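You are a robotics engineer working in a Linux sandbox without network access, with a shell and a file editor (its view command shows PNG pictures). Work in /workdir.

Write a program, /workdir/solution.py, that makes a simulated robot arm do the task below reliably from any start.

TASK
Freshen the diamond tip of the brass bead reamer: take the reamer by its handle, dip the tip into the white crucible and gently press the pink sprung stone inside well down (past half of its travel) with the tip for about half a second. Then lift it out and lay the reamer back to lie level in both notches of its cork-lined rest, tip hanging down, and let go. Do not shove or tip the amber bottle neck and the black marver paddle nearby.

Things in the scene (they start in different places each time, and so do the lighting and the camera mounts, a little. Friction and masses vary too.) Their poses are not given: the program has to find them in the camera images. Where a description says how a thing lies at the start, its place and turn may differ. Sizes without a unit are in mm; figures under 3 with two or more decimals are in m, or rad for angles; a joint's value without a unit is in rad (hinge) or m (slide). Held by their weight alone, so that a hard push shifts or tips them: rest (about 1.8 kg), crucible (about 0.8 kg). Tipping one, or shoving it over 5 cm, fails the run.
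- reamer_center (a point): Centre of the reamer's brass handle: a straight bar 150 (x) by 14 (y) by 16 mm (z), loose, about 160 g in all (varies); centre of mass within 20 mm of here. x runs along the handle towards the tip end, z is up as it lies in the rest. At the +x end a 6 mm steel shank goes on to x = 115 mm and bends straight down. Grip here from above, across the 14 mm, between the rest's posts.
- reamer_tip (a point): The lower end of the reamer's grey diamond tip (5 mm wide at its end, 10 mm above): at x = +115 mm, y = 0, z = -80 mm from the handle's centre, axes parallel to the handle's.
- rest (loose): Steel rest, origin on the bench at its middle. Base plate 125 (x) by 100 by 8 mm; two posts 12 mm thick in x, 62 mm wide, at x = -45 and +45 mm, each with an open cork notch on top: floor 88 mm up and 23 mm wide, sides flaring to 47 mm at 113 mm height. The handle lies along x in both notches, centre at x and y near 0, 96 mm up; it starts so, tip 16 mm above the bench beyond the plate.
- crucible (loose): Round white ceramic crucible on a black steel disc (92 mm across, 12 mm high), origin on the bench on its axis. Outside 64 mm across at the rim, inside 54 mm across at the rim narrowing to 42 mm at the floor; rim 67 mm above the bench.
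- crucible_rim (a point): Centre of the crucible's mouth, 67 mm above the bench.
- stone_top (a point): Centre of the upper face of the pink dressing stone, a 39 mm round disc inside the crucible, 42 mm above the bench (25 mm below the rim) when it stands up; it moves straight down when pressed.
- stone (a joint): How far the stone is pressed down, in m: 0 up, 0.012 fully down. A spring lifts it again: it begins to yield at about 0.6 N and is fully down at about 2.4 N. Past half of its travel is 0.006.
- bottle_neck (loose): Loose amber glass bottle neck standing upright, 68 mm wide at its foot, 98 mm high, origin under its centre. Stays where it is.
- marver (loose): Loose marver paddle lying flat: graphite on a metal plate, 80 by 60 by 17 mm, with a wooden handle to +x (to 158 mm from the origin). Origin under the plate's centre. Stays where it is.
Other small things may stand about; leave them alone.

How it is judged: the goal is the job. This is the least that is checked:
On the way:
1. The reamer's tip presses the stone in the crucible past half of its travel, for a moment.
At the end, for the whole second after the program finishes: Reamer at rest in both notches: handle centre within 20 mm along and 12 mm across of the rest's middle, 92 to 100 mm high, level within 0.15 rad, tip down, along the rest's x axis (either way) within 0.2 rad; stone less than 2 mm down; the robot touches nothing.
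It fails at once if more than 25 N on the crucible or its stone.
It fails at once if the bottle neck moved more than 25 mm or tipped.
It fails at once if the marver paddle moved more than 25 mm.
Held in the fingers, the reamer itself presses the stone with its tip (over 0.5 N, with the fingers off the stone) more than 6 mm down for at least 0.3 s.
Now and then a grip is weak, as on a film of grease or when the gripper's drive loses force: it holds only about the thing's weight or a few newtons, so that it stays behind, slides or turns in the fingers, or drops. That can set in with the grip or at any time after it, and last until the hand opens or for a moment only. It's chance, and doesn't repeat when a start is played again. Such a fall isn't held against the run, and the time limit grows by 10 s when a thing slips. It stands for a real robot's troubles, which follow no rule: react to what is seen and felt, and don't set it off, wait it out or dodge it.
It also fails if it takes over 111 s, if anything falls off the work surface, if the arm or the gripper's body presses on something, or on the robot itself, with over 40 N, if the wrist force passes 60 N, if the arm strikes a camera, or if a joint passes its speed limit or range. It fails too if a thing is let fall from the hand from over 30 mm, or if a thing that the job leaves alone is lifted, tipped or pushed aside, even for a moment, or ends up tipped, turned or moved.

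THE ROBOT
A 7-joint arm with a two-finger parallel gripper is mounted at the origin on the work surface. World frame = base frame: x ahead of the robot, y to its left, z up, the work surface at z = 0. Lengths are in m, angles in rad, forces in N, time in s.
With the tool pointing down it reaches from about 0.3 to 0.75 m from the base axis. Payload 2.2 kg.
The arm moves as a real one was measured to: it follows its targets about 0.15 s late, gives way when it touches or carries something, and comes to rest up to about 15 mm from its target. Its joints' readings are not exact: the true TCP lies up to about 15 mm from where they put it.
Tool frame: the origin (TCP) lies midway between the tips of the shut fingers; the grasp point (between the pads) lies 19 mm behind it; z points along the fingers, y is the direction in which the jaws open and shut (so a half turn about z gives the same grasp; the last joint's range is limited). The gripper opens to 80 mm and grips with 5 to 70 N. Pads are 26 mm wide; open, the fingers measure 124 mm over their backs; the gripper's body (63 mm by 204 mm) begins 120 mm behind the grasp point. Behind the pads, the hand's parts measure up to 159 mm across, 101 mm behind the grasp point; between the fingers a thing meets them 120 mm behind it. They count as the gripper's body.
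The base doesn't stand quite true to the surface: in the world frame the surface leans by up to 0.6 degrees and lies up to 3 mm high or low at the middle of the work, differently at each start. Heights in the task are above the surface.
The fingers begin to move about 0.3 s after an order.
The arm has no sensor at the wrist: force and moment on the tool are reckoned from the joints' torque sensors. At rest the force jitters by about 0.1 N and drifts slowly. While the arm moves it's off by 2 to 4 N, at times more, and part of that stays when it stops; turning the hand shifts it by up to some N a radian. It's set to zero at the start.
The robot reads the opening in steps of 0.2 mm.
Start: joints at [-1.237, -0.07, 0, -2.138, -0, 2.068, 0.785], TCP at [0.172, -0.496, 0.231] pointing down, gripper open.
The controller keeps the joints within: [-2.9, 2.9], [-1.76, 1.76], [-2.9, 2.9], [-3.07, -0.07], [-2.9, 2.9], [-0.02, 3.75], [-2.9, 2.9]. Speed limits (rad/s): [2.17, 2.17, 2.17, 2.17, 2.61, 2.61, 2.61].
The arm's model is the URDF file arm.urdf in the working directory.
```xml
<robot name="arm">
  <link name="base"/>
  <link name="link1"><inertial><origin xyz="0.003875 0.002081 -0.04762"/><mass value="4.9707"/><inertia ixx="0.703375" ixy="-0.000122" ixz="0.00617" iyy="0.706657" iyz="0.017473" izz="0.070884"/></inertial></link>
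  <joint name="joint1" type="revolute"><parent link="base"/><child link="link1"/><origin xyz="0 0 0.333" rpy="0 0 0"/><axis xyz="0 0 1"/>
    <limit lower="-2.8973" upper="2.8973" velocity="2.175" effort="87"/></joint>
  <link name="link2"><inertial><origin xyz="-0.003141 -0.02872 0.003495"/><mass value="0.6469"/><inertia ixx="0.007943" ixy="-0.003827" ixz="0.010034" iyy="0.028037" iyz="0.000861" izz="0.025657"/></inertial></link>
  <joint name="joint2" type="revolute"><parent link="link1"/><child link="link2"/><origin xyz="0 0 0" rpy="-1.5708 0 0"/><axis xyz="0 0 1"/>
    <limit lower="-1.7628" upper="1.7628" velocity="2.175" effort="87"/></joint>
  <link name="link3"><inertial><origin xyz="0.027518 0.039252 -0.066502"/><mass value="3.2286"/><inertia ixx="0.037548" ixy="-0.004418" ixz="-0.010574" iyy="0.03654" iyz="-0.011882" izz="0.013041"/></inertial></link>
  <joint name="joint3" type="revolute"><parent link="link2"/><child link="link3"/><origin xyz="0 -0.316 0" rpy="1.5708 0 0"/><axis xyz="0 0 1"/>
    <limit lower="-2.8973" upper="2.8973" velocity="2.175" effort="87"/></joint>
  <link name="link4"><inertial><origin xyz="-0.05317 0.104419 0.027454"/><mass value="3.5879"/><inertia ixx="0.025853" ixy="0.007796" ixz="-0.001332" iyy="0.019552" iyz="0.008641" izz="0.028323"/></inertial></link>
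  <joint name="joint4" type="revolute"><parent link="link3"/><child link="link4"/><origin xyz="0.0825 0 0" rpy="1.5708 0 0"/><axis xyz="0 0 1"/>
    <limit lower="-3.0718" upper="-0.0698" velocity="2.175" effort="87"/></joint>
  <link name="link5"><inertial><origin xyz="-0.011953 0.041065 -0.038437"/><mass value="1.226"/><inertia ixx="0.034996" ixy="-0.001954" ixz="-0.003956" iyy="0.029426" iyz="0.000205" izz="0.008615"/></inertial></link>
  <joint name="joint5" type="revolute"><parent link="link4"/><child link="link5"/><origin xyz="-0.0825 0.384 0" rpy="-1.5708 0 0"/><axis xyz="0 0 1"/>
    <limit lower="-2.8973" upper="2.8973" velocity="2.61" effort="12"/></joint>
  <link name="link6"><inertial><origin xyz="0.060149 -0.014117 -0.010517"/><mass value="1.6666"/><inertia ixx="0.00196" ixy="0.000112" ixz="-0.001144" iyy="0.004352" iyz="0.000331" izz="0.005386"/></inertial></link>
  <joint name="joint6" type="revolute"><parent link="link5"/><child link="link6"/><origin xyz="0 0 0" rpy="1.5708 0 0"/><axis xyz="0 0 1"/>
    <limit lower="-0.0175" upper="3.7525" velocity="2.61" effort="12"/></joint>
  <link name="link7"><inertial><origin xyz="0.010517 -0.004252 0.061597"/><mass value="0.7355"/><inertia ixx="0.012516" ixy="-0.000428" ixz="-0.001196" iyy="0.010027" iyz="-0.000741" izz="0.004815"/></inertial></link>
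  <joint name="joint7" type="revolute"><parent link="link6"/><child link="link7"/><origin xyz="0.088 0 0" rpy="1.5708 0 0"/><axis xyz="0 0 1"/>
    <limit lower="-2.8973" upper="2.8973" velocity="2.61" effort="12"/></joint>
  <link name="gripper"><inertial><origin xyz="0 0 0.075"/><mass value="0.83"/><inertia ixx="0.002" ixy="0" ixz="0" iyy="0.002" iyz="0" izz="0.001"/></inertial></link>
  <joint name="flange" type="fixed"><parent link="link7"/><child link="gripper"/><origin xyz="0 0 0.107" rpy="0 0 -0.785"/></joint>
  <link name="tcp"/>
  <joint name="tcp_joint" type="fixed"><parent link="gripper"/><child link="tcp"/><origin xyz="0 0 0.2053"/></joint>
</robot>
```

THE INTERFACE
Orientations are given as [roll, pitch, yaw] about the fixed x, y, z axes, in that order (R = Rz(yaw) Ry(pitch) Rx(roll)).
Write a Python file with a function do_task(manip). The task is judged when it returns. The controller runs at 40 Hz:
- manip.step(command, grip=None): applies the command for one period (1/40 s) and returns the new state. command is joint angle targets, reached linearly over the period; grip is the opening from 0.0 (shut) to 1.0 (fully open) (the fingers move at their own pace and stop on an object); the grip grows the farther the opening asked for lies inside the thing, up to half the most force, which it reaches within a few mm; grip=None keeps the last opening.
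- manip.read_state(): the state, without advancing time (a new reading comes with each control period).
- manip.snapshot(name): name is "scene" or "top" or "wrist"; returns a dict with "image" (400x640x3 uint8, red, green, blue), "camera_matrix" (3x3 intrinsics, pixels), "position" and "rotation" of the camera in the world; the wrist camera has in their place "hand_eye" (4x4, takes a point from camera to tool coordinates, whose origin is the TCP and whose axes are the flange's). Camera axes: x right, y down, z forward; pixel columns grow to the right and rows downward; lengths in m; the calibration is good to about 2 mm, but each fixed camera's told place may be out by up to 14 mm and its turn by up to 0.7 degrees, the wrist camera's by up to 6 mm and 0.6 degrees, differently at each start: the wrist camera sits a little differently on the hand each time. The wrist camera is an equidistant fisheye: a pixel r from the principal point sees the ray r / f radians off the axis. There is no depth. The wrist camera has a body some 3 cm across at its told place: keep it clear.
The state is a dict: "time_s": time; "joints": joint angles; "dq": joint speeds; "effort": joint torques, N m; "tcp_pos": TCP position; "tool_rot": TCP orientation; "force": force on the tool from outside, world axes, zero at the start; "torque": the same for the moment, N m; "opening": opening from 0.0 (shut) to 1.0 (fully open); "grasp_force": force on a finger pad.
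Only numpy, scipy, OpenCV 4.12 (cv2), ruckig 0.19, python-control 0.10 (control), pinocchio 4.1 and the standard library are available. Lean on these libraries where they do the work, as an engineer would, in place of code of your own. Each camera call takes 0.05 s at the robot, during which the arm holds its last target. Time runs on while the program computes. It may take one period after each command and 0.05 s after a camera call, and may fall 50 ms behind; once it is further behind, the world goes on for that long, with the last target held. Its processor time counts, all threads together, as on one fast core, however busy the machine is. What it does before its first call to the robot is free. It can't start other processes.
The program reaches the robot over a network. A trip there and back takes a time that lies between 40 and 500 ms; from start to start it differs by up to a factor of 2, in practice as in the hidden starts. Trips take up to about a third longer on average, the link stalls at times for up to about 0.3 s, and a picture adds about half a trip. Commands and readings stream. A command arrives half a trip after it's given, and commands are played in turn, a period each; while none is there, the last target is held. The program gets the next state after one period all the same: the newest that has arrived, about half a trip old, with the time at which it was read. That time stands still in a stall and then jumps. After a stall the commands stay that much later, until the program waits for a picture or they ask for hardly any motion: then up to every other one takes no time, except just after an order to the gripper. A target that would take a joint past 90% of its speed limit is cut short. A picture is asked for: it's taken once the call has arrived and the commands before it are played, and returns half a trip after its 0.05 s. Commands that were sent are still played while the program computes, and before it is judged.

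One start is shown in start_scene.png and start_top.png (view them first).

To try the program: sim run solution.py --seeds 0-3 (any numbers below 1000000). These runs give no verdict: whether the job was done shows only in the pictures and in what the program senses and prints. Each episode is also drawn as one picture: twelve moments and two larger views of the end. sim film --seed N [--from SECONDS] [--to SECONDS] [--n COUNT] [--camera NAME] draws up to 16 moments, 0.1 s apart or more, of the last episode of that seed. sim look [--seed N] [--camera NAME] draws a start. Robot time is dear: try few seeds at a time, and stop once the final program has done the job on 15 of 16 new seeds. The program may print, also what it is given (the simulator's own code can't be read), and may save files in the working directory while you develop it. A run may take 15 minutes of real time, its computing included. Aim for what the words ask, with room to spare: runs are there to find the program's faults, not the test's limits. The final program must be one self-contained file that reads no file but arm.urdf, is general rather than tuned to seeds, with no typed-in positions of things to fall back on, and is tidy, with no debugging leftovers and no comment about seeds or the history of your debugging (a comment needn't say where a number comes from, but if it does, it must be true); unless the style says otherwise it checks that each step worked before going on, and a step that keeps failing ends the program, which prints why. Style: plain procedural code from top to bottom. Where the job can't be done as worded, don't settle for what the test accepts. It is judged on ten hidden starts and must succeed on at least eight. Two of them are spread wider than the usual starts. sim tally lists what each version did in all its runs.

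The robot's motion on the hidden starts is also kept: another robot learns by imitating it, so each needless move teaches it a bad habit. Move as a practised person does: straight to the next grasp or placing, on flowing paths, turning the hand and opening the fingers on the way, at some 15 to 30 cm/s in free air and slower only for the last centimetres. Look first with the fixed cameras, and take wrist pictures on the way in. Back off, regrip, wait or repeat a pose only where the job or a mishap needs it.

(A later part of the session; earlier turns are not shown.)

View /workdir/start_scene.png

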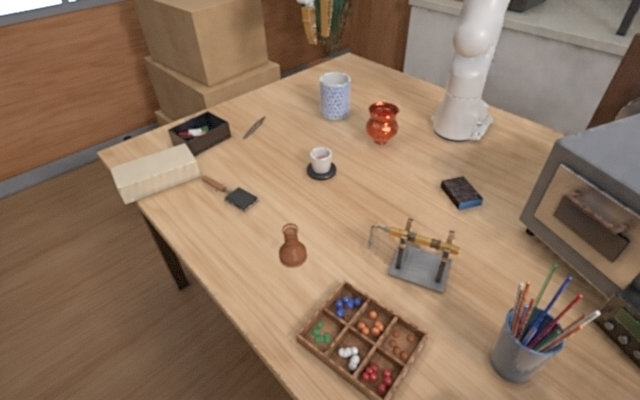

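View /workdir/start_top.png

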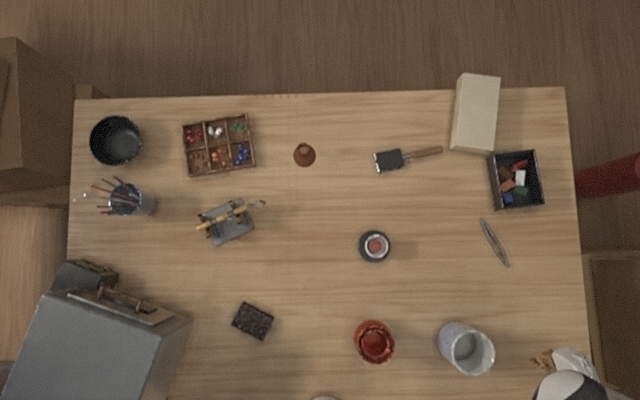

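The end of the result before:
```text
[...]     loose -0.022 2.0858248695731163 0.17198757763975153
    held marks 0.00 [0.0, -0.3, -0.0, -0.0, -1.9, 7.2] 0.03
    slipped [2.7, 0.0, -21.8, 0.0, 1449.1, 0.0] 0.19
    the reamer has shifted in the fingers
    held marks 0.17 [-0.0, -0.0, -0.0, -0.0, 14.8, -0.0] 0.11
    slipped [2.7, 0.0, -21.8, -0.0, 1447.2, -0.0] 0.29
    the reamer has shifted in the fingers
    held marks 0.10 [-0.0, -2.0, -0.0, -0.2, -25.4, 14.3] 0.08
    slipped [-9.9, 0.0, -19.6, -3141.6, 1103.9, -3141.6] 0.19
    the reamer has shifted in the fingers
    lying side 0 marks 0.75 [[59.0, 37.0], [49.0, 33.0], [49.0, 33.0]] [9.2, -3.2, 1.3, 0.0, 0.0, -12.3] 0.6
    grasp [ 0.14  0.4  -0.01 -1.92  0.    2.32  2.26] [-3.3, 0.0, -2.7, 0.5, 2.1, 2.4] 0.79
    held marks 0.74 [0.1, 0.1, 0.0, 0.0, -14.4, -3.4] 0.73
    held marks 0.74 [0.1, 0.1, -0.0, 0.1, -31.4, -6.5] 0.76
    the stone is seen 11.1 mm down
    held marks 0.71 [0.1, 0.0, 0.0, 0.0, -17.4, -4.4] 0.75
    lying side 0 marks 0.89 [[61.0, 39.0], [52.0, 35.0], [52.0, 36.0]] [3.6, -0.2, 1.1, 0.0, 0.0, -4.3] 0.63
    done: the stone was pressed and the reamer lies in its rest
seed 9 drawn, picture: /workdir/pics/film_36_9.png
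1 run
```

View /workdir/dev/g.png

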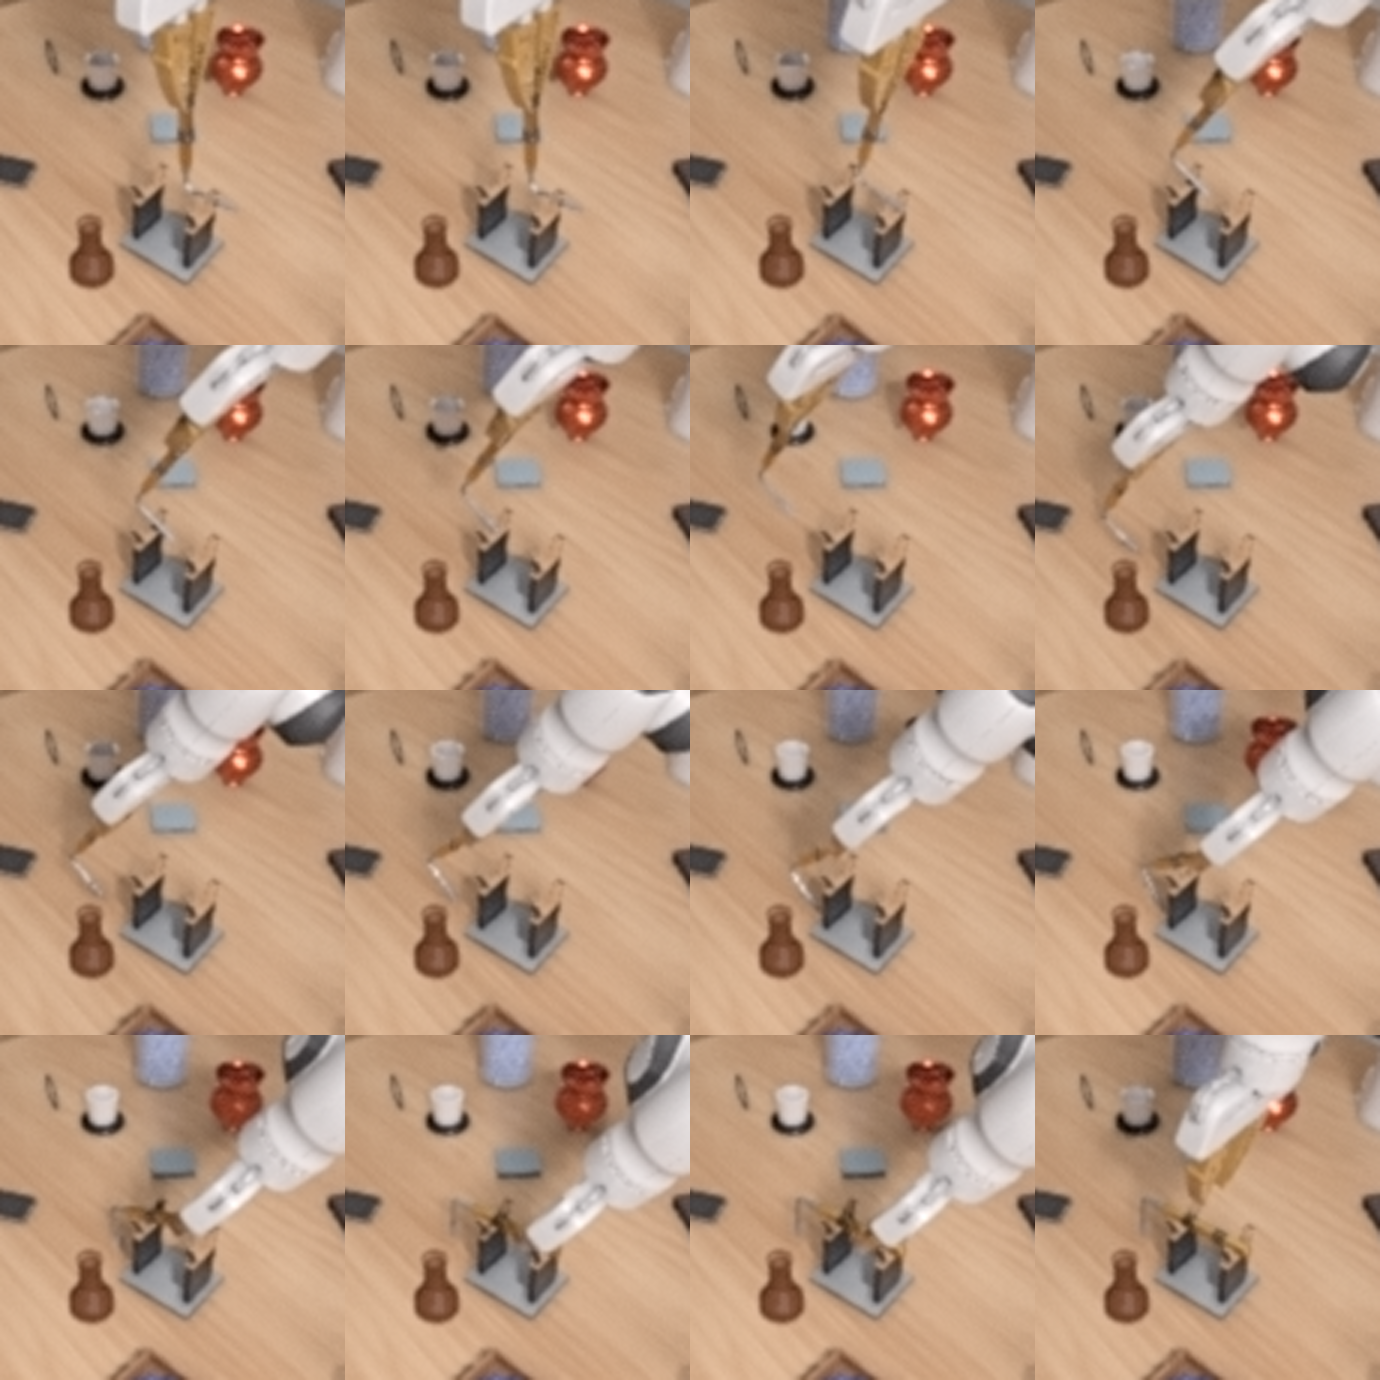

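```bash
cd /workdir; python3 -c "
import pickle
d=pickle.load(open('dev/rec/s8.pkl','rb')); print([(round(p[2]['grasp_force']),round(p[2]['opening'],2)) for p in d['pics']])"
cp solution.py dev/with_notes.py; PYTHONPATH=dev python3 - <<'E'
import ed,re
from ed import R,B
B("def note(","# -----------","")
ed.s=re.sub(r"\n +note\(.*","",ed.s)
R("raise Dropped\n        if robot.state[\"force\"]","raise Dropped\n        if robot.state[\"force\"]")
R("        if empty_handed(robot):\n            for share","        if empty_handed(robot):\n            place = robot.state[\"tcp_pos\"]\n            for share")
R("0, 10):\n","0, 10):  # come to a smooth stop\n")
R("            raise Dropped\n","            raise Dropped(place)\n")
R("        raise Dropped\n","        raise Dropped(robot.state[\"tcp_pos\"])\n")
R('"""The shut fingers hold nothing."""','"""The shut fingers hold nothing. Its argument is where the hand was when that was felt."""')
R("except Dropped:","except Dropped as dropped:")
R('np.linalg.norm(robot.state["tcp_pos"][:2] - scene.rest[:2, 3]) > 0.05','np.linalg.norm(dropped.args[0][:2] - scene.rest[:2, 3]) > 0.08')
R("view = wrist_view(robot, settle=0.25)","view = wrist_view(robot, settle=0.15)  # the wait for this picture is the dwell on the stone")
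R("marks > 0.45 else","marks > 0.35 else")
R('''        if found is None:
            raise RuntimeError("the wrist camera does not show the reamer in its rest")
        rest[2, 3] = found[0][2, 3] - REST_HEIGHT
''','''        rest[2, 3] = (found[0] if found else notches)[2, 3] - REST_HEIGHT
''')
R('''        tool = next((tool for tool in tools if clearance(scene, apply(tool, backs)) > 0.018), None)
''','''        disc = apply(scene.crucible, DISC[:, :3])
        tool = next((tool for tool in tools if clearance(scene, apply(tool, backs), disc) > 0.018), None)
''')
B("def clearance(","\n\ndef take",'''def clearance(scene, points, *others):
    """The least distance, seen from above, from the points to the posts, the glassware and others."""
    posts = apply(scene.rest, list(itertools.product((-0.05, 0.05), span(0.03, 0.01), (0,))))
    things = np.vstack([thing[:, :2] for thing in (posts, scene.glassware, *others)])
    return np.linalg.norm(points[:, None, :2] - things, axis=-1).min()
''')
R('''lies_well(scene, reamer):
            return
''','''lies_well(scene, reamer):
            along, across = 1000 * (inverse(scene.rest) @ reamer)[:2, 3]
            print(f"done: the reamer lies in its rest, {along:.0f} mm along and {across:.0f} mm across")
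            return
''')
R('''        print("done: the stone was pressed and the reamer lies in its rest")\n''','')
E
awk 'length>110{print FILENAME":"FNR": "length}' solution.py; wc -l solution.py; sed -n '1,45p;225,900p' solution.py | head -c 29000
```

```bash
cd /workdir; sleep 3; sed -n '/^def take/,$p' solution.py
```

```text
[(0, 1.0), (0, 1.0), (35, 0.15), (0, 0.0), (0, 1.0), (0, 1.0), (0, 1.0), (3, 0.19), (35, 0.15), (35, 0.15), (0, 0.55), (0, 0.55), (35, 0.14), (35, 0.14), (35, 0.14), (35, 0.14), (0, 0.55)]
solution.py:357: 121
solution.py:628: 113
solution.py:640: 112
solution.py:679: 111
solution.py:703: 114
solution.py:731: 112
solution.py:747: 114
943 solution.py
"""Press the bead reamer's tip on the sprung stone, then lay the reamer back in its rest.

The top camera finds the rest and the crucible roughly. The wrist camera then fits edge models
of the fingers, the rest, the reamer, the crucible and the stone. The stone's spring is weaker
than the noise of the force reading, so the press is both aimed and checked by sight.

Poses are 4x4 matrices in metres, in the world frame unless said otherwise.
"""
import itertools
from types import SimpleNamespace

import cv2
import numpy as np
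import pinocchio as pin
from scipy.interpolate import make_interp_spline
from scipy.ndimage import maximum_filter1d, uniform_filter1d
from scipy.spatial.transform import Rotation

cv2.setNumThreads(1)

DT = 1 / 40
MODEL = pin.buildModelFromUrdf("arm.urdf")
DATA = MODEL.createData()
TCP = MODEL.getFrameId("tcp")

TIP = np.array([0.115, 0, -0.080])  # in the reamer's frame
PAD = np.array([0, 0, -0.019])      # the grasp point in the tool frame
REST_HEIGHT = 0.096                 # of the handle's centre in the notches
LOOK_HEIGHT = 0.185                 # of the grasp point for a picture before a grasp
CARRY_HEIGHT = 0.240                # clears the bottle neck even if the reamer swings down
STONE_HEIGHT = 0.042
STROKE = 0.0145                     # the stone's 12 mm, and a little for the give of the pads
GOOD_DEPTH = 0.009                  # half of the stone's travel, and room for the error of the reading
FAST, BRISK, SLOW = 0.28, 0.20, 0.04
SHUT, NARROW, AJAR, OPEN = 0.0, 0.16, 0.55, 1.0
FIRM_GRIP = 20                      # a sound grip presses with 35 N


class Dropped(Exception):
    """The shut fingers hold nothing. Its argument is where the hand was when that was felt."""


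# ---------------------------------------------------------------- geometry

def pose(position=(0, 0, 0), rpy=(0, 0, 0)):
    along = project(view, apply(frame, model[:, :3] + model[:, 3:6])) - pixels
    outward = project(view, apply(frame, model[:, :3] + model[:, 6:9])) - pixels
    normal = along[:, ::-1] * [1, -1] / np.linalg.norm(along, axis=1, keepdims=True)
    normal *= np.sign((normal * outward).sum(1, keepdims=True))

    offsets = span(reach + 2.5, 0.5)
    probes = pixels + offsets[:, None, None] * normal
    rgb, log = sample(view.image, probes), sample(view.log, probes)
    steep = np.linalg.norm(rgb[2:-6] + rgb[3:-5] - rgb[5:-3] - rgb[6:-2], axis=-1)
    before, here, after = steep[:-2], steep[1:-1], steep[2:]
    alike = np.clip(contrast(model, log[1:-9] - log[9:-1]), 0, 1)
    clear = sample(view.clear, probes[5:-5]) > 0.99
    merit = np.sqrt(here) * alike * ((here >= before) & (here > after) & (alike > 0.2) & clear)

    best = merit.argmax(0), np.arange(len(model))
    vertex = 0.25 * (before - after) / np.minimum(before - 2 * here + after, -1e-6)
    shift = offsets[5:-5][best[0]] + vertex[best]
    return pixels + normal * shift[:, None], normal, merit[best] > 0, clear[len(clear) // 2]


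def fit(view, model, frame, slack):
    """Refine a pose, letting it shift and turn by about slack along and about its own axes.

    Returns the pose and the share of the outline in sight that lies on a matching edge.
    """
    change = np.zeros(6)
    for reach in (4, 3, 2):
        edge, normal, found, in_sight = find_edges(view, model, frame @ nudges(change * slack)[0], reach)
        for _ in range(4):
            trials = frame @ nudges((change + 1e-3 * np.eye(7, 6, -1)) * slack)
            misses = ((project(view, apply(trials, model[:, :3])) - edge) * normal).sum(-1)
            miss, slopes = misses[0], (misses[1:] - misses[0]) / 1e-3
            weighted = slopes * found / (1 + (4 * miss / reach) ** 2)
            change -= np.linalg.solve(weighted @ slopes.T + np.eye(6), weighted @ miss + change)
    share = (found & in_sight & (abs(miss) < 1)).sum() / max(in_sight.sum(), len(model) / 3)
    return frame @ nudges(change * slack)[0], share


# ---------------------------------------------------------------- survey with the top camera

CELL = 0.003
BENCH = np.dstack(np.meshgrid(np.arange(0.24, 0.86, CELL), span(0.54, CELL), indexing="ij"))
KERNEL_X, KERNEL_Y = np.meshgrid(span(0.099, CELL), span(0.099, CELL), indexing="ij")


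def plan_view(view, image, height):
    """The image as it falls on the BENCH grid at the given height."""
    return sample(image, project(view, np.dstack([BENCH, np.full(BENCH.shape[:2], height)])))


def colour_maps(view):
    """How grey, yellow, pink and amber each pixel is, compared with the bench."""
    bench = np.median(plan_view(view, view.log, 0)[::4, ::4], axis=(0, 1))
    r, g, b = cv2.split(view.log - bench)
    return SimpleNamespace(grey=np.clip((b - r) / (0.6 * (bench[0] - bench[2])), 0, 1),
                           yellow=np.clip((g - b - 0.4 * np.maximum(r - g, 0)) / 0.2, 0, 1),
                           pink=np.clip((r - 2 * g + b) / 0.4, 0, 1),
                           amber=np.clip(np.minimum((r - g) / 0.08, -g / 0.3), 0, 1))


def stands_out(image, inside, around):
    """At each cell, the image's mean over one mask less its mean over another."""
    kernel = inside / inside.sum() - around / around.sum()
    return np.maximum(cv2.filter2D(image, -1, kernel.astype(np.float32)), 0)


def turned_kernels():
    """For each yaw of a half turn: the kernel cells' distance along it and offset across it."""
    return [(yaw, abs(KERNEL_X * np.cos(yaw) + KERNEL_Y * np.sin(yaw)),
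             KERNEL_Y * np.cos(yaw) - KERNEL_X * np.sin(yaw))
            for yaw in np.arange(-np.pi / 2, np.pi / 2, np.pi / 30)]


def best_cell(score):
    return np.r_[BENCH.reshape(-1, 2)[score.argmax()], 0]


def spot_crucible(view, maps):
    r = np.hypot(KERNEL_X, KERNEL_Y)
    bench = abs(r - 0.060) < 0.005
    score = (stands_out(plan_view(view, maps.pink, STONE_HEIGHT), r < 0.015, abs(r - 0.032) < 0.004)
             * stands_out(plan_view(view, maps.grey, 0.067), abs(r - 0.0295) < 0.003, bench)
             * stands_out(plan_view(view, maps.grey, 0.012), abs(r - 0.040) < 0.004, bench))
    if score.max() < 0.08:
        raise RuntimeError("the top camera does not show the crucible")
    return pose(best_cell(score))


def shank_score(view, maps, reamer):
    """How clearly a thin grey line runs on from the handle's +x end."""
    x, y = np.meshgrid(np.linspace(0.085, 0.112, 10), span(0.018, 0.002))
    grey = sample(maps.grey, project(view, apply(reamer, np.dstack([x, y, 0 * x])))).mean(1)
    return (grey[4:-4] - np.maximum(grey[:-8], grey[8:])).max()


def spot_rest(view, maps):
    """The rest: a grey plate under a yellow bar. Its x axis is made to point to the reamer's tip."""
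    grey = plan_view(view, maps.grey, 0.008)
    brass = plan_view(view, maps.yellow - 0.2 * maps.grey, 0.102)
    found = []
    for yaw, u, v in turned_kernels():
        beyond = np.maximum(u - 0.0625, abs(v) - 0.050)
        score = stands_out(brass, (u < 0.075) & (abs(v) < 0.006), (u < 0.075) & (abs(abs(v) - 0.015) < 0.005))
        for half in (v > 0, v < 0):
            score *= stands_out(grey, half & (beyond < 0), half & (abs(beyond - 0.009) < 0.006))
        found.append((score.max(), yaw, best_cell(score)))
    score, yaw, place = max(found)
    if score < 0.015:
        raise RuntimeError("the top camera does not show the reamer in its rest")
    return max((pose(place, (0, 0, yaw)), pose(place, (0, 0, yaw - np.pi))),
               key=lambda rest: shank_score(view, maps, raised(rest, REST_HEIGHT)))


def spot_glassware(view, maps, crucible):
    """Bench cells under amber or red things, the bottle neck among them."""
    mask = (plan_view(view, maps.amber, 0.02) > 0.5).astype(np.uint8)
    mask = cv2.morphologyEx(mask, cv2.MORPH_OPEN, cv2.getStructuringElement(cv2.MORPH_ELLIPSE, (11, 11)))
    mask[np.linalg.norm(BENCH - crucible[:2, 3], axis=-1) < 0.046] = 0
    return BENCH[::2, ::2][mask[::2, ::2] > 0]


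def top_view(robot):
    picture = robot.manip.snapshot("top")
    return make_view(picture, pose(picture["position"], picture["rotation"]), fisheye=False)


def survey(robot):
    """What is known of the scene, from a first picture."""
    view = top_view(robot)
    maps = colour_maps(view)
    rest, crucible = spot_rest(view, maps), spot_crucible(view, maps)
    hide(view, apply(rest, list(itertools.product((-0.085, 0.125), (-0.014, 0.014), (REST_HEIGHT,)))))
    return SimpleNamespace(first_view=view, rest=rest, crucible=crucible, glassware=spot_glassware(view, maps, crucible),
                           offset=None,   # the top camera's error, once the wrist camera has looked
                           posture=None,  # the arm's joints at the rest
                           pressed=False)


def spot_fallen_reamer(view, first_view):
    """The reamer on the bench: a bar that the first picture did not show. None if there is none."""
    change = view.log - first_view.log
    change -= np.median(change[::4, ::4], axis=(0, 1))
    change = abs(change).mean(2) + abs(change[..., 1] - change[..., 2])
    change = plan_view(view, np.minimum(change / 0.25, 1) * first_view.clear, 0.014)
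    found = []
    for yaw, u, v in turned_kernels():
        bar = (u < 0.075) & (abs(v) < 0.007)
        score = np.minimum(*(stands_out(change, bar, (u < 0.075) & (abs(v - flank) < 0.005))
                             for flank in (-0.02, 0.02)))
        found.append((score.max(), yaw, best_cell(score)))
    score, yaw, place = max(found)
    if score < 0.25:
        return None
    places = pose(place, (0, 0, yaw)) @ grid(span(0.05, 0.002), span(0.003, 0.003), (0.007,),
                                            yaw=np.r_[span(0.05, 0.025), np.pi + span(0.05, 0.025)])
    return places[np.maximum(merits(view, REAMER[1], places), merits(view, REAMER[-1], places)).argmax()]


# ---------------------------------------------------------------- moving the arm

# The arm's give and joint friction, fitted to where it came to rest in trial moves.
JOINT_STIFFNESS = np.diag([40.0, 30, 50, 25, 35, 25, 10])
HAND_STIFFNESS = np.diag([1760.0] * 3 + [10.2] * 3)
HAND_SPRING_SETBACK = 0.253
FRICTION = np.array([1.59, 2.15, 0.11, 1.49, 0.73, 0.56, 0.31])
SAG_FORCE = 3.4

ERROR_WEIGHTS = np.diag([1, 1, 3, 0.4, 0.4, 0.4])  # on a path, the height matters most
RAMP_TIME = 0.55
WRIST_RANGE = 2.78
WRIST_STOP = 2.84  # high above the work the last joint may wait here, short of the turn asked for


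def tool_pose(joints):
    pin.framesForwardKinematics(MODEL, DATA, np.asarray(joints, float))
    return DATA.oMf[TCP].homogeneous.copy()


def jacobian(joints):
    return pin.computeFrameJacobian(MODEL, DATA, joints, TCP, pin.LOCAL_WORLD_ALIGNED)


def tool_error(tool, joints):
    now = tool_pose(joints)
    return np.r_[tool[:3, 3] - now[:3, 3], pin.log3(tool[:3, :3] @ now[:3, :3].T)]


def solve_joints(tool, near, locked=None):
    """Joints close to 'near' for a tool pose, one of them locked if asked; None if out of reach."""
    joints = np.array(near, float)
    free = [i for i in range(7) if i != locked]
    for _ in range(40):
        error = tool_error(tool, joints)
        if abs(error).max() < 1e-6:
            return joints
        change = np.linalg.lstsq(jacobian(joints)[:, free], error, rcond=1e-4)[0]
        joints[free] += change * min(1, 0.4 / max(abs(change).max(), 1e-9))
    return None


def room(joints):
    """The distance of each joint from its nearer limit."""
    return np.minimum(joints - MODEL.lowerPositionLimit, MODEL.upperPositionLimit - joints)


def rough_spin(bend):
    """About how far a change of the joints turns the hand round the vertical."""
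    return bend[0] + bend[2] - bend[6]


def comfortable(joints):
    """Clear of the limits, with the elbow neither far aside nor swung round behind the shoulder."""
    return (joints is not None and room(joints).min() > 0.1 and abs(joints[4]) < 1.2
            and abs(joints[2]) < (2.1 if joints[1] > 0 else 1.6))


def adjust_posture(tool, near):
    """Joints close to 'near' for a tool pose; None if out of reach. Where the last joint would
    run out of range, the elbow swings a little further aside if that helps."""
    joints = solve_joints(tool, near)
    if joints is not None and abs(joints[6]) > WRIST_RANGE:
        aside = solve_joints(tool, np.r_[near[:6], np.copysign(WRIST_RANGE, joints[6])], locked=6)
        if aside is not None and abs(aside - near).max() < 0.8:
            return aside
    return joints


def choose_posture(tool, start):
    """Comfortable joints for a tool pose that are easily reached from start; None if there are none."""
    choices = [solve_joints(tool, start, locked=2)]
    upright = np.array([np.arctan2(tool[1, 3], tool[0, 3]), 0.3, 0, -2, 0, 2.3, 0])
    upright[6] = heading(tool_pose(upright)) - heading(tool)
    upright = solve_joints(tool, upright, locked=2)
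    for wrist in [] if upright is None else upright[6] + np.array([-2, 0, 2]) * np.pi:
        if abs(wrist) <= WRIST_RANGE:
            choices.append(np.r_[upright[:6], wrist])
        elif abs(wrist) < WRIST_RANGE + 0.7:
            way, stoop = np.sign(wrist), 1 if upright[1] > -0.2 else -1
            aside = [upright[0] + 1.1 * way * stoop, 0.6 * stoop, -1.2 * way * stoop, upright[3],
                     0.6 * way, upright[5], way * (WRIST_RANGE - 0.06)]
            choices.append(solve_joints(tool, aside, locked=6))
    return min(filter(comfortable, choices), default=None, key=lambda joints: (
        abs(joints[4]) + 0.3 * np.linalg.norm(joints - start) + 0.15 * abs(rough_spin(joints - start))))


def send(robot, joints):
    """One control period towards the joints, leading them by what friction and sag hold back."""
    robot.sense = np.clip(robot.sense + (joints - robot.joints) / 0.001, -1, 1)
    robot.joints = joints
    hand = jacobian(joints)
    hand[:3] += pin.skew(tool_pose(joints)[:3, 2] * HAND_SPRING_SETBACK) @ hand[3:]
    lead = np.linalg.solve(JOINT_STIFFNESS + hand.T @ HAND_STIFFNESS @ hand,
                           FRICTION * robot.sense + hand[2] * SAG_FORCE)
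    robot.lead += 0.25 * (lead - robot.lead)
    robot.state = robot.manip.step(joints + robot.lead, robot.grip)


def hold(robot, seconds):
    for _ in range(round(seconds / DT)):
        send(robot, robot.joints)


def let_go(robot):
    robot.grip = AJAR
    hold(robot, 0.5)


def leg(tool, speed, posture=None):
    """A straight piece of a move. The elbow and wrist end as in posture, if one is given."""
    return SimpleNamespace(tool=tool, speed=speed, posture=posture)


def ramp(time):
    """Distance gone at a speed that rises smoothly from 0 to 1 in RAMP_TIME."""
    u = np.clip(time / RAMP_TIME, 0, 1)
    return RAMP_TIME * (u ** 3 - u ** 4 / 2) + np.maximum(time - RAMP_TIME, 0)


def reach_for(tool, near):
    joints = solve_joints(tool, near)
    if joints is None or room(joints)[:6].min() < 0.05:
        raise RuntimeError(f"{tool[:3, 3].round(3)} is beyond the arm's reach")
    return joints


def paced(path):
    """The path after its first point, smoothly slowed wherever a joint would near its speed limit."""
    haste = (abs(np.diff(path, axis=0)) / (0.65 * DT * MODEL.velocityLimit)).max(1)
    periods = np.r_[0, np.cumsum(uniform_filter1d(maximum_filter1d(np.maximum(haste, 1), 7), 7))]
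    return make_interp_spline(periods, path, k=1)(np.linspace(0, periods[-1], round(periods[-1]) + 1)[1:])


def plan(start, legs):
    """Joint targets, one a period. Each leg speeds up while the one before it slows down."""
    origin = previous = tool_pose(start)
    joints, changes, ends = start, [], [0.0]
    for piece in legs:
        bend = reach_for(piece.tool, joints if piece.posture is None else piece.posture) - joints
        shift = piece.tool[:3, 3] - previous[:3, 3]
        spin = rough_spin(bend)  # picks the way round
        spin += (heading(piece.tool) - heading(previous) - spin + np.pi) % (2 * np.pi) - np.pi
        turn = pin.log3((piece.tool @ inverse(pose(rpy=(0, 0, spin)) @ previous))[:3, :3])
        changes.append(np.r_[shift, turn, 0, 0, spin, bend])
        ends.append(ends[-1] + max(np.linalg.norm(shift) / piece.speed, np.linalg.norm(turn) / 0.7,
                                   abs(spin), abs(bend).max() / 1.2, DT))
        previous, joints = piece.tool, joints + bend

    path = [start]
    for time in np.arange(DT, ends[-1] + RAMP_TIME + DT, DT):
        change = -np.diff(ramp(time - np.array(ends))) / np.diff(ends) @ changes
        tool = origin.copy()
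        tool[:3, 3] += change[:3]
        tool[:3, :3] = pin.exp3(change[3:6]) @ pin.exp3(change[6:9]) @ origin[:3, :3]
        joints = start + change[9:]
        for _ in range(4):  # bend the joints' straight line to the tool's, damped near a singularity
            hand, error = ERROR_WEIGHTS @ jacobian(joints), ERROR_WEIGHTS @ tool_error(tool, joints)
            joints += hand.T @ np.linalg.solve(hand @ hand.T + 0.025 * np.eye(6), error)
        path.append(np.r_[joints[:6], np.clip(joints[6], -WRIST_STOP, WRIST_STOP)])
    return paced(path)


def empty_handed(robot):
    return robot.grip == SHUT and robot.state["opening"] < 0.05


def move(robot, *legs, force_limit=np.inf):
    """Follow the legs. Returns False, having eased off, if something pushes up by over force_limit."""
    resting_force = robot.state["force"][2]
    for joints in plan(robot.joints, legs):
        step = joints - robot.joints
        send(robot, joints)
        if empty_handed(robot):
            place = robot.state["tcp_pos"]
            for share in np.linspace(0.9, 0, 10):  # come to a smooth stop
                ahead = robot.joints + share * step
                send(robot, np.where(room(ahead) > 0.05, ahead, robot.joints))
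            raise Dropped(place)
        if robot.state["force"][2] - resting_force > force_limit:
            move(robot, leg(raised(tool_pose(robot.state["joints"]), 0.002), BRISK))
            return False
    return True


# ---------------------------------------------------------------- looking with the wrist camera

def wrist_view(robot, settle=0.35):
    """A wrist picture with the arm at rest. The first one also measures the camera's mount."""
    hold(robot, settle)
    picture = robot.manip.snapshot("wrist")
    robot.state = robot.manip.read_state()
    if empty_handed(robot):
        raise Dropped(robot.state["tcp_pos"])
    view = make_view(picture, np.array(picture["hand_eye"]), fisheye=True)
    if robot.mount is None:
        play = span(0.0072, 0.0012)
        fingers = search(view, OPEN_FINGERS, grid(play, play, play))
        fingers, share = fit(view, OPEN_FINGERS, fingers, [0.003] * 3 + [0.008] * 3)
        robot.mount = inverse(fingers) @ view.camera if share > 0.4 else view.camera
    view.tool = tool_pose(robot.state["joints"])
    view.camera = view.tool @ robot.mount
    for side in (-1, 1):
        hide(view, apply(view.tool, [(x, side * (0.04 * robot.state["opening"] + y), z)
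                                     for x in (-0.013, 0.013)
                                     for y, z in ((0, 0), (0, -0.125), (0.04, -0.125), (0.025, -0.07))]))
    return view


def see_rest(view, guess, reach):
    """The rest, from its base plate, within reach of the guess; None if it is not seen."""
    places = grid(span(reach, 0.004), span(reach, 0.004), yaw=span(0.1, 0.05))
    rest, share = fit(view, PLATE, search(view, PLATE, guess @ places), [0.01, 0.01, 0.02, 0, 0, 0.1])
    return rest if share > 0.45 else None


def see_lying_reamer(view, places):
    """The reamer lying level near one of the places, as (pose, side); None if it is not there."""
    place = search(view, REAMER[0][::2], places)
    nearby = grid(span(0.012, 0.001), span(0.001, 0.001), span(0.008, 0.004))
    nearby = np.vstack([place @ nearby, place @ HALF_TURN @ nearby])
    scores = {side: merits(view, model, nearby) for side, model in REAMER.items()}
    side = max(scores, key=lambda side: scores[side].max() - 3 * abs(side))
    reamer, share = fit(view, REAMER[side], nearby[scores[side].argmax()], [0.01, 0.01, 0.01, 0, 0, 0.1])
    _, marks = fit(view, MARKS, reamer, np.zeros(6))
    return (reamer, side) if share > 0.4 and marks > 0.35 else None


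def see_held(robot, view, give=0.075):
    """Bring robot.held up to date and mask the reamer out of the view. True if it has slipped,
    that is slid, or turned by more than the give of the pads."""
    model, known = REAMER[robot.side], view.tool @ robot.held
    reamer, share = fit(view, model, known, [0.0002, 0.002, 0.0002, 0, 0.05, 0.02])
    _, marks = fit(view, MARKS, reamer, np.zeros(6))
    slipped = share < 0.4 or marks < 0.4 or abs(slope(reamer) - slope(known)) > give
    if slipped:
        turns = view.tool @ GRASP @ grid(pitch=np.arange(-1.0, 1.45, 0.06))
        slides = grid(span(0.045, 0.0015), z=np.arange(-0.02, 0.006, 0.004))
        reamer = search(view, model, (turns[:, None] @ slides).reshape(-1, 4, 4))
        reamer, share = fit(view, model, reamer, [0.003, 0.002, 0.003, 0, 0.05, 0.02])
        if share < 0.38:  # hardly in sight: it hangs tip end down behind the fingers
            gripped = apply(inverse(robot.held), PAD)
            reamer = view.tool @ GRASP @ pose(rpy=(0, 1.45 - slope(view.tool), 0)) @ pose(-gripped)
        robot.held = inverse(view.tool) @ reamer
        print("the reamer has shifted in the fingers")
    for ends, half, z in (((-0.075, 0.088), 0.008, 0), ((0.088, 0.118), 0.003, 0), ((0.11, 0.12), 0.005, -0.07)):
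        hide(view, apply(reamer, list(itertools.product(ends, (-half, half), (z,)))))
    return slipped


def see_crucible(view, guess, reach):
    """The crucible within reach of the guess; None if it is not seen."""
    places = pose(guess[:3, 3]) @ grid(span(reach, 0.003), span(reach, 0.003))
    crucible = search(view, np.vstack([DISC, RIM, STONE])[::3], places)
    eye = apply(inverse(crucible), view.camera[:3, 3])
    at_rim = DISC[:, :2] + (eye[:2] - DISC[:, :2]) * (RIM[0, 2] - DISC[0, 2]) / (eye[2] - DISC[0, 2])
    beside_cup = np.linalg.norm(at_rim, axis=1) > 0.035
    crucible, share = fit(view, np.vstack([DISC[beside_cup], RIM]), crucible, [0.01, 0.01, 0.02, 0.02, 0.02, 0])
    return crucible if share > 0.45 else None


def see_stone_depth(view, crucible):
    """How far the stone is down. Redness alone tells its edge from the dark gap around it."""
    red = SimpleNamespace(**vars(view))
    red.image = cv2.merge([view.image[..., 0] - view.image[..., 1]] * 3)
    stone, share = fit(red, STONE, raised(crucible, -0.006), [0, 0, 0.03, 0, 0, 0])
    return crucible[2, 3] - stone[2, 3] if share > 0.4 else 0.0


# ---------------------------------------------------------------- steps of the job

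def travel(robot, tool, height, posture):
    """Rise until the grasp point is at height, then cross to the tool pose."""
    here = tool_pose(robot.joints)
    rise = height - apply(here, PAD)[2]
    lift = [leg(raised(here, rise), BRISK)] if rise > 0.005 else []
    move(robot, *lift, leg(tool, FAST, posture))


def go_over_rest(robot, scene, height):
    """Come over the rest in the same posture each time: one that suits the hand down at the notches."""
    if scene.posture is None:
        scene.posture = choose_posture(raised(scene.rest, REST_HEIGHT + 0.035) @ inverse(GRASP), robot.joints)
    if scene.posture is None:
        raise RuntimeError("the rest is out of reach")
    travel(robot, raised(scene.rest, height) @ inverse(GRASP), scene.rest[2, 3] + height, scene.posture)


def look_in_rest(robot, scene):
    """Go over the rest with an empty hand. Returns (pose, side) of a reamer in the notches, or None."""
    go_over_rest(robot, scene, LOOK_HEIGHT)
    view = wrist_view(robot)
    rest = see_rest(view, scene.rest, 0.052)
    if rest is None:
        raise RuntimeError("the wrist camera does not show the rest")
    notches = raised(rest, REST_HEIGHT + 0.005)  # the plate's bevel makes it look a little low
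    found = see_lying_reamer(view, notches @ grid(span(0.03, 0.002), span(0.008, 0.002), yaw=span(0.06, 0.03)))
    if scene.offset is None:
        rest[2, 3] = (found[0] if found else notches)[2, 3] - REST_HEIGHT
        scene.offset = pose(rest[:3, 3] - scene.rest[:3, 3])
        scene.crucible = scene.offset @ scene.crucible
        scene.glassware = scene.glassware + scene.offset[:2, 3]
    else:
        rest[2, 3] = scene.rest[2, 3]
    scene.rest = rest @ HALF_TURN if found and found[0][:3, 0] @ rest[:3, 0] < 0 else rest
    return found


def look_on_bench(robot, scene):
    """Clear the top camera's view and look for a fallen reamer. Returns (pose, side) or None."""
    travel(robot, tool_pose(robot.home), CARRY_HEIGHT, robot.home)
    hold(robot, 0.3)
    place = spot_fallen_reamer(top_view(robot), scene.first_view)
    if place is None:
        return None
    place = scene.offset @ place
    for reach in (0.042, 0.021):
        posture = choose_posture(raised(place, 0.05) @ inverse(GRASP), robot.joints)
        travel(robot, raised(place, 0.16) @ inverse(GRASP), 0.16, posture)
        view = wrist_view(robot)
        found = see_lying_reamer(view, place @ grid(span(reach, 0.003), span(reach, 0.003), yaw=span(0.12, 0.04)))
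        if found is None or found[0][:3, 0] @ place[:3, 0] > 0:
            break
        place = found[0]  # the tip is at the other end: turn the hand round and look again
    return found


def clearance(scene, points, *others):
    """The least distance, seen from above, from the points to the posts, the glassware and others."""
    posts = apply(scene.rest, list(itertools.product((-0.05, 0.05), span(0.03, 0.01), (0,))))
    things = np.vstack([thing[:, :2] for thing in (posts, scene.glassware, *others)])
    return np.linalg.norm(points[:, None, :2] - things, axis=-1).min()


def take(robot, scene, reamer, side, in_rest):
    """Go down from above the reamer, grip its handle and measure how it sits. True if it is held."""
    if in_rest:  # keep the fingers between the posts
        along = (inverse(scene.rest) @ reamer)[0, 3]
        tool = reamer @ pose((np.clip(along, -0.015, 0.015) - along, 0, 0.001)) @ inverse(GRASP)
    else:  # keep the fingertips off the bench, and their backs off the things around
        backs = np.outer(span(0.05, 0.01), (0, 1, 0))
        tools = [reamer @ pose((x, 0, 0.014)) @ inverse(GRASP) for x in (0, 0.018, -0.018, 0.035, -0.035)]
        disc = apply(scene.crucible, DISC[:, :3])
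        tool = next((tool for tool in tools if clearance(scene, apply(tool, backs), disc) > 0.018), None)
        if tool is None:
            raise RuntimeError("there is no room for the fingers beside the fallen reamer")
    robot.grip, robot.side = AJAR, side
    posture = adjust_posture(raised(tool, 0.035), scene.posture if in_rest else robot.joints)
    if not move(robot, leg(raised(tool, 0.045), 0.14, posture), leg(raised(tool, 0.012), 0.12), leg(tool, SLOW),
                force_limit=14):
        print("the fingers met something on the way down")
        return False

    if in_rest:
        scene.posture = robot.joints
    robot.grip = SHUT
    view = wrist_view(robot, settle=0.65)
    if robot.state["grasp_force"] < FIRM_GRIP:
        print("the grip feels weak")
        let_go(robot)
        robot.grip = SHUT
        view = wrist_view(robot, settle=0.65)
    reamer = reamer @ pose((0, (inverse(reamer) @ view.tool)[1, 3], 0))
    places = reamer @ grid(span(0.006, 0.001), span(0.002, 0.002), span(0.004, 0.002), yaw=span(0.04, 0.02))
    reamer, share = fit(view, REAMER[side], search(view, REAMER[side], places), [0.003, 0.002, 0.003, 0, 0, 0.02])
    robot.held = inverse(view.tool) @ reamer
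    if share < 0.35:
        print("the handle does not sit between the fingers")
        let_go(robot)
        return False
    if in_rest and not side and abs(reamer[2, 3] - REST_HEIGHT - scene.rest[2, 3]) < 0.004:
        scene.rest[2, 3] = reamer[2, 3] - REST_HEIGHT
    return True


def on_stone(crucible, yaw):
    """The level reamer with its tip just on the stone. The place is taken high on the crucible's
    axis, where the tip is when it is seen: there a slight lean of the camera does not shift it."""
    x, y, _ = apply(crucible, (0, 0, CARRY_HEIGHT + TIP[2]))
    return pose((x, y, crucible[2, 3] + STONE_HEIGHT), (0, 0, yaw)) @ pose(-TIP)


def choose_press(robot, scene):
    """The heading nearest the rest's that keeps handle and fingers off the things by the crucible
    and does not need the elbow far aside, with the posture for it."""
    outline = [(x, 0, 0) for x in span(0.075, 0.015)] + [(0, -0.015, 0), (0, 0.015, 0)]
    least, best = np.inf, None
    for turn in sorted(span(1.8, 0.1), key=abs):
        yaw = heading(scene.rest) + turn
        reamer = on_stone(scene.crucible, yaw)
        cost = abs(turn) + 100 * max(0.045 - clearance(scene, apply(reamer, outline)), 0)
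        if cost >= least or np.hypot(*reamer[:2, 3]) > 0.76:
            continue
        posture = choose_posture(raised(reamer, 0.05) @ inverse(GRASP), robot.joints)
        if post
```

```text
def take(robot, scene, reamer, side, in_rest):
    """Go down from above the reamer, grip its handle and measure how it sits. True if it is held."""
    if in_rest:  # keep the fingers between the posts
        along = (inverse(scene.rest) @ reamer)[0, 3]
        tool = reamer @ pose((np.clip(along, -0.015, 0.015) - along, 0, 0.001)) @ inverse(GRASP)
    else:  # keep the fingertips off the bench, and their backs off the things around
        backs = np.outer(span(0.05, 0.01), (0, 1, 0))
        tools = [reamer @ pose((x, 0, 0.014)) @ inverse(GRASP) for x in (0, 0.018, -0.018, 0.035, -0.035)]
        disc = apply(scene.crucible, DISC[:, :3])
        tool = next((tool for tool in tools if clearance(scene, apply(tool, backs), disc) > 0.018), None)
        if tool is None:
            raise RuntimeError("there is no room for the fingers beside the fallen reamer")
    robot.grip, robot.side = AJAR, side
    posture = adjust_posture(raised(tool, 0.035), scene.posture if in_rest else robot.joints)
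    if not move(robot, leg(raised(tool, 0.045), 0.14, posture), leg(raised(tool, 0.012), 0.12), leg(tool, SLOW),
                force_limit=14):
        print("the fingers met something on the way down")
        return False

    if in_rest:
        scene.posture = robot.joints
    robot.grip = SHUT
    view = wrist_view(robot, settle=0.65)
    if robot.state["grasp_force"] < FIRM_GRIP:
        print("the grip feels weak")
        let_go(robot)
        robot.grip = SHUT
        view = wrist_view(robot, settle=0.65)
    reamer = reamer @ pose((0, (inverse(reamer) @ view.tool)[1, 3], 0))
    places = reamer @ grid(span(0.006, 0.001), span(0.002, 0.002), span(0.004, 0.002), yaw=span(0.04, 0.02))
    reamer, share = fit(view, REAMER[side], search(view, REAMER[side], places), [0.003, 0.002, 0.003, 0, 0, 0.02])
    robot.held = inverse(view.tool) @ reamer
    if share < 0.35:
        print("the handle does not sit between the fingers")
        let_go(robot)
        return False
    if in_rest and not side and abs(reamer[2, 3] - REST_HEIGHT - scene.rest[2, 3]) < 0.004:
        scene.rest[2, 3] = reamer[2, 3] - REST_HEIGHT
    return True


def on_stone(crucible, yaw):
    """The level reamer with its tip just on the stone. The place is taken high on the crucible's
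    axis, where the tip is when it is seen: there a slight lean of the camera does not shift it."""
    x, y, _ = apply(crucible, (0, 0, CARRY_HEIGHT + TIP[2]))
    return pose((x, y, crucible[2, 3] + STONE_HEIGHT), (0, 0, yaw)) @ pose(-TIP)


def choose_press(robot, scene):
    """The heading nearest the rest's that keeps handle and fingers off the things by the crucible
    and does not need the elbow far aside, with the posture for it."""
    outline = [(x, 0, 0) for x in span(0.075, 0.015)] + [(0, -0.015, 0), (0, 0.015, 0)]
    least, best = np.inf, None
    for turn in sorted(span(1.8, 0.1), key=abs):
        yaw = heading(scene.rest) + turn
        reamer = on_stone(scene.crucible, yaw)
        cost = abs(turn) + 100 * max(0.045 - clearance(scene, apply(reamer, outline)), 0)
        if cost >= least or np.hypot(*reamer[:2, 3]) > 0.76:
            continue
        posture = choose_posture(raised(reamer, 0.05) @ inverse(GRASP), robot.joints)
        if posture is not None and posture[3] < -1.1:  # the elbow keeps some bend for the lift
            cost += abs(posture[4]) + 0.3 * abs(posture[6] - robot.joints[6])
            if cost < least:
                least, best = cost, (yaw, posture)
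    if best is None:
        raise RuntimeError("the crucible is out of reach")
    return best


def press_stone(robot, scene):
    """Carry the reamer to the crucible and press. True if the stone was seen well down."""
    yaw, posture = choose_press(robot, scene)
    over = raised(on_stone(scene.crucible, yaw), CARRY_HEIGHT + TIP[2] - STONE_HEIGHT)
    travel(robot, over @ inverse(GRASP), over[2, 3], posture)
    view = wrist_view(robot)
    if see_held(robot, view):
        return False
    scene.crucible = see_crucible(view, scene.crucible, 0.036)
    if scene.crucible is None:
        raise RuntimeError("the wrist camera does not show the crucible")

    touch = on_stone(scene.crucible, yaw) @ inverse(robot.held)
    legs = [leg(raised(touch, 0.05), BRISK, adjust_posture(raised(touch, 0.05), posture)),
            leg(raised(touch, 0.008), 0.09), leg(raised(touch, -STROKE), 0.03)]
    for _ in range(3):
        unhindered = move(robot, *legs, force_limit=12)
        view = wrist_view(robot, settle=0.15)  # the wait for this picture is the dwell on the stone
        slipped = see_held(robot, view, give=0.11)
        crucible = see_crucible(view, scene.crucible, 0.009)
        if crucible is None:
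            break
        depth = see_stone_depth(view, crucible)
        print(f"the stone is seen {1000 * depth:.1f} mm down")
        if depth > GOOD_DEPTH:
            return True
        if slipped or not unhindered:
            break
        legs = [leg(raised(tool_pose(robot.joints), -min(STROKE - depth, 0.005)), 0.03)]
    return False


def swing_level(scene, reamer, tool):
    """Tool poses, all turned as now, that bring the held reamer down level into the notches.

    A steep reamer is first stood on its low end, the tip before the base plate or the butt in
    the rear notch, and swung down about that end, turning in the fingers.
    """
    gripped = apply(inverse(reamer) @ tool, PAD)
    steep = slope(reamer)
    points = []
    if steep > 0.3:
        points = [apply(pose((0.070, 0, 0), (0, angle, 0)), gripped - TIP)
                  for angle in np.linspace(steep, min(steep, 0.5), 6)]
    elif steep < -0.3:
        points = [apply(pose((-0.051, 0, 0.088), (0, angle, 0)), gripped - (-0.055, 0, -0.008))
                  for angle in np.linspace(steep, -0.3, 4)]
    points.append((np.clip(gripped[0], -0.018, 0.018), gripped[1], gripped[2] + REST_HEIGHT - 0.0005))
    return [pose(apply(scene.rest, point) - apply(tool, PAD)) @ tool for point in points]


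def safe_height(robot):
    """The height at which to bring the reamer over the rest: more if its tip end hangs low."""
    return CARRY_HEIGHT + (0.035 if slope(inverse(GRASP) @ robot.held) > 0.3 else 0)


def lay_in_rest(robot, scene):
    """Carry the reamer over the rest, lower it into the notches and let go."""
    for _ in range(3):
        go_over_rest(robot, scene, safe_height(robot))
        view = wrist_view(robot)
        see_held(robot, view)
        rest = see_rest(view, scene.rest, 0.016)
        if rest is not None and np.linalg.norm((rest - scene.rest)[:2, 3]) > 0.008:
            scene.rest = raised(rest, scene.rest[2, 3] - rest[2, 3])

        # Lean the hand, as far as the joints allow, against any turn of the reamer in the fingers.
        for lean in np.linspace(np.clip(slope(inverse(GRASP) @ robot.held), -0.6, 0.6), 0, 4):
            tool = raised(scene.rest, safe_height(robot)) @ pose(rpy=(0, -lean, 0)) @ inverse(GRASP)
            posture = adjust_posture(raised(tool, REST_HEIGHT + 0.035 - safe_height(robot)), scene.posture)
            if posture is not None and room(posture).min() > 0.1 and abs(posture - scene.posture).max() < 1.3:
                break
        if abs(lean) > 0.2:
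            move(robot, leg(tool, BRISK, posture))
            see_held(robot, wrist_view(robot))

        way = swing_level(scene, tool @ robot.held, tool)
        across = [leg(raised(way[0], tool[2, 3] - way[0][2, 3]), 0.12)] if len(way) > 1 else []
        move(robot, *across, leg(raised(way[0], 0.045), BRISK, posture), leg(raised(way[0], 0.012), 0.09),
             *(leg(point, SLOW) for point in way), force_limit=16)
        if tool_pose(robot.joints)[2, 3] - way[-1][2, 3] < 0.015:
            let_go(robot)
            return
        print("the reamer met something above the notches")
    raise RuntimeError("the reamer does not go down into the notches")


def roll_upright(robot, scene, reamer):
    """Roll a reamer that lies on its side in the notches: straddle the bend of the shank, so that
    one finger pushes the tip down, then narrow the fingers until the shank hangs straight."""
    astride = reamer @ pose((TIP[0], 0, -0.02)) @ inverse(GRASP)
    robot.grip = AJAR
    posture = adjust_posture(raised(astride, 0.04), scene.posture)
    if move(robot, leg(raised(astride, 0.1), BRISK, posture), leg(raised(astride, 0.045), BRISK),
            leg(astride, SLOW), force_limit=10):
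        for opening in np.linspace(AJAR, NARROW, 30):
            robot.grip = opening
            send(robot, robot.joints)
        hold(robot, 0.4)
        let_go(robot)


def lies_well(scene, reamer):
    x, y, z = (inverse(scene.rest) @ reamer)[:3, 3]
    return (abs(x) < 0.013 and abs(y) < 0.009 and abs(z - REST_HEIGHT) < 0.007
            and abs(heading(inverse(scene.rest) @ reamer)) < 0.12)


def freshen_tip(robot):
    scene = survey(robot)
    laid = fell_elsewhere = False
    for _ in range(7):
        # Find the reamer: in the rest, or else wherever it has fallen.
        found = look_on_bench(robot, scene) if fell_elsewhere else None
        in_rest = found is None
        if in_rest:
            found = look_in_rest(robot, scene)
        if found is None:
            if fell_elsewhere:
                raise RuntimeError("the reamer lies neither in its notches nor flat on the bench")
            fell_elsewhere = True
            continue
        reamer, side = found
        if scene.pressed and laid and in_rest and not side and lies_well(scene, reamer):
            along, across = 1000 * (inverse(scene.rest) @ reamer)[:2, 3]
            print(f"done: the reamer lies in its rest, {along:.0f} mm along and {across:.0f} mm across")
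            return
        laid = fell_elsewhere = False

        if in_rest and side:
            roll_upright(robot, scene, reamer)
            continue
        try:
            if take(robot, scene, reamer, side, in_rest):
                if in_rest and not scene.pressed:
                    scene.pressed = press_stone(robot, scene)
                lay_in_rest(robot, scene)
                laid = True
        except Dropped as dropped:
            print("the reamer has slipped out of the fingers")
            robot.grip = OPEN
            fell_elsewhere = np.linalg.norm(dropped.args[0][:2] - scene.rest[:2, 3]) > 0.08
    raise RuntimeError("too many tries have gone wrong")


def do_task(manip):
    state = manip.read_state()
    joints = np.array(state["joints"], float)
    robot = SimpleNamespace(
        manip=manip, state=state, home=joints,
        joints=joints, grip=OPEN,             # what the arm and fingers were last asked for
        sense=np.zeros(7), lead=np.zeros(7),  # each joint's last direction, and its lead against friction
        mount=None,                           # the wrist camera in the tool frame
        held=None, side=0)                    # the reamer in the tool frame, and which side it lies on
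    try:
        freshen_tip(robot)
    except RuntimeError as problem:
        print(f"stopped: {problem}")
```

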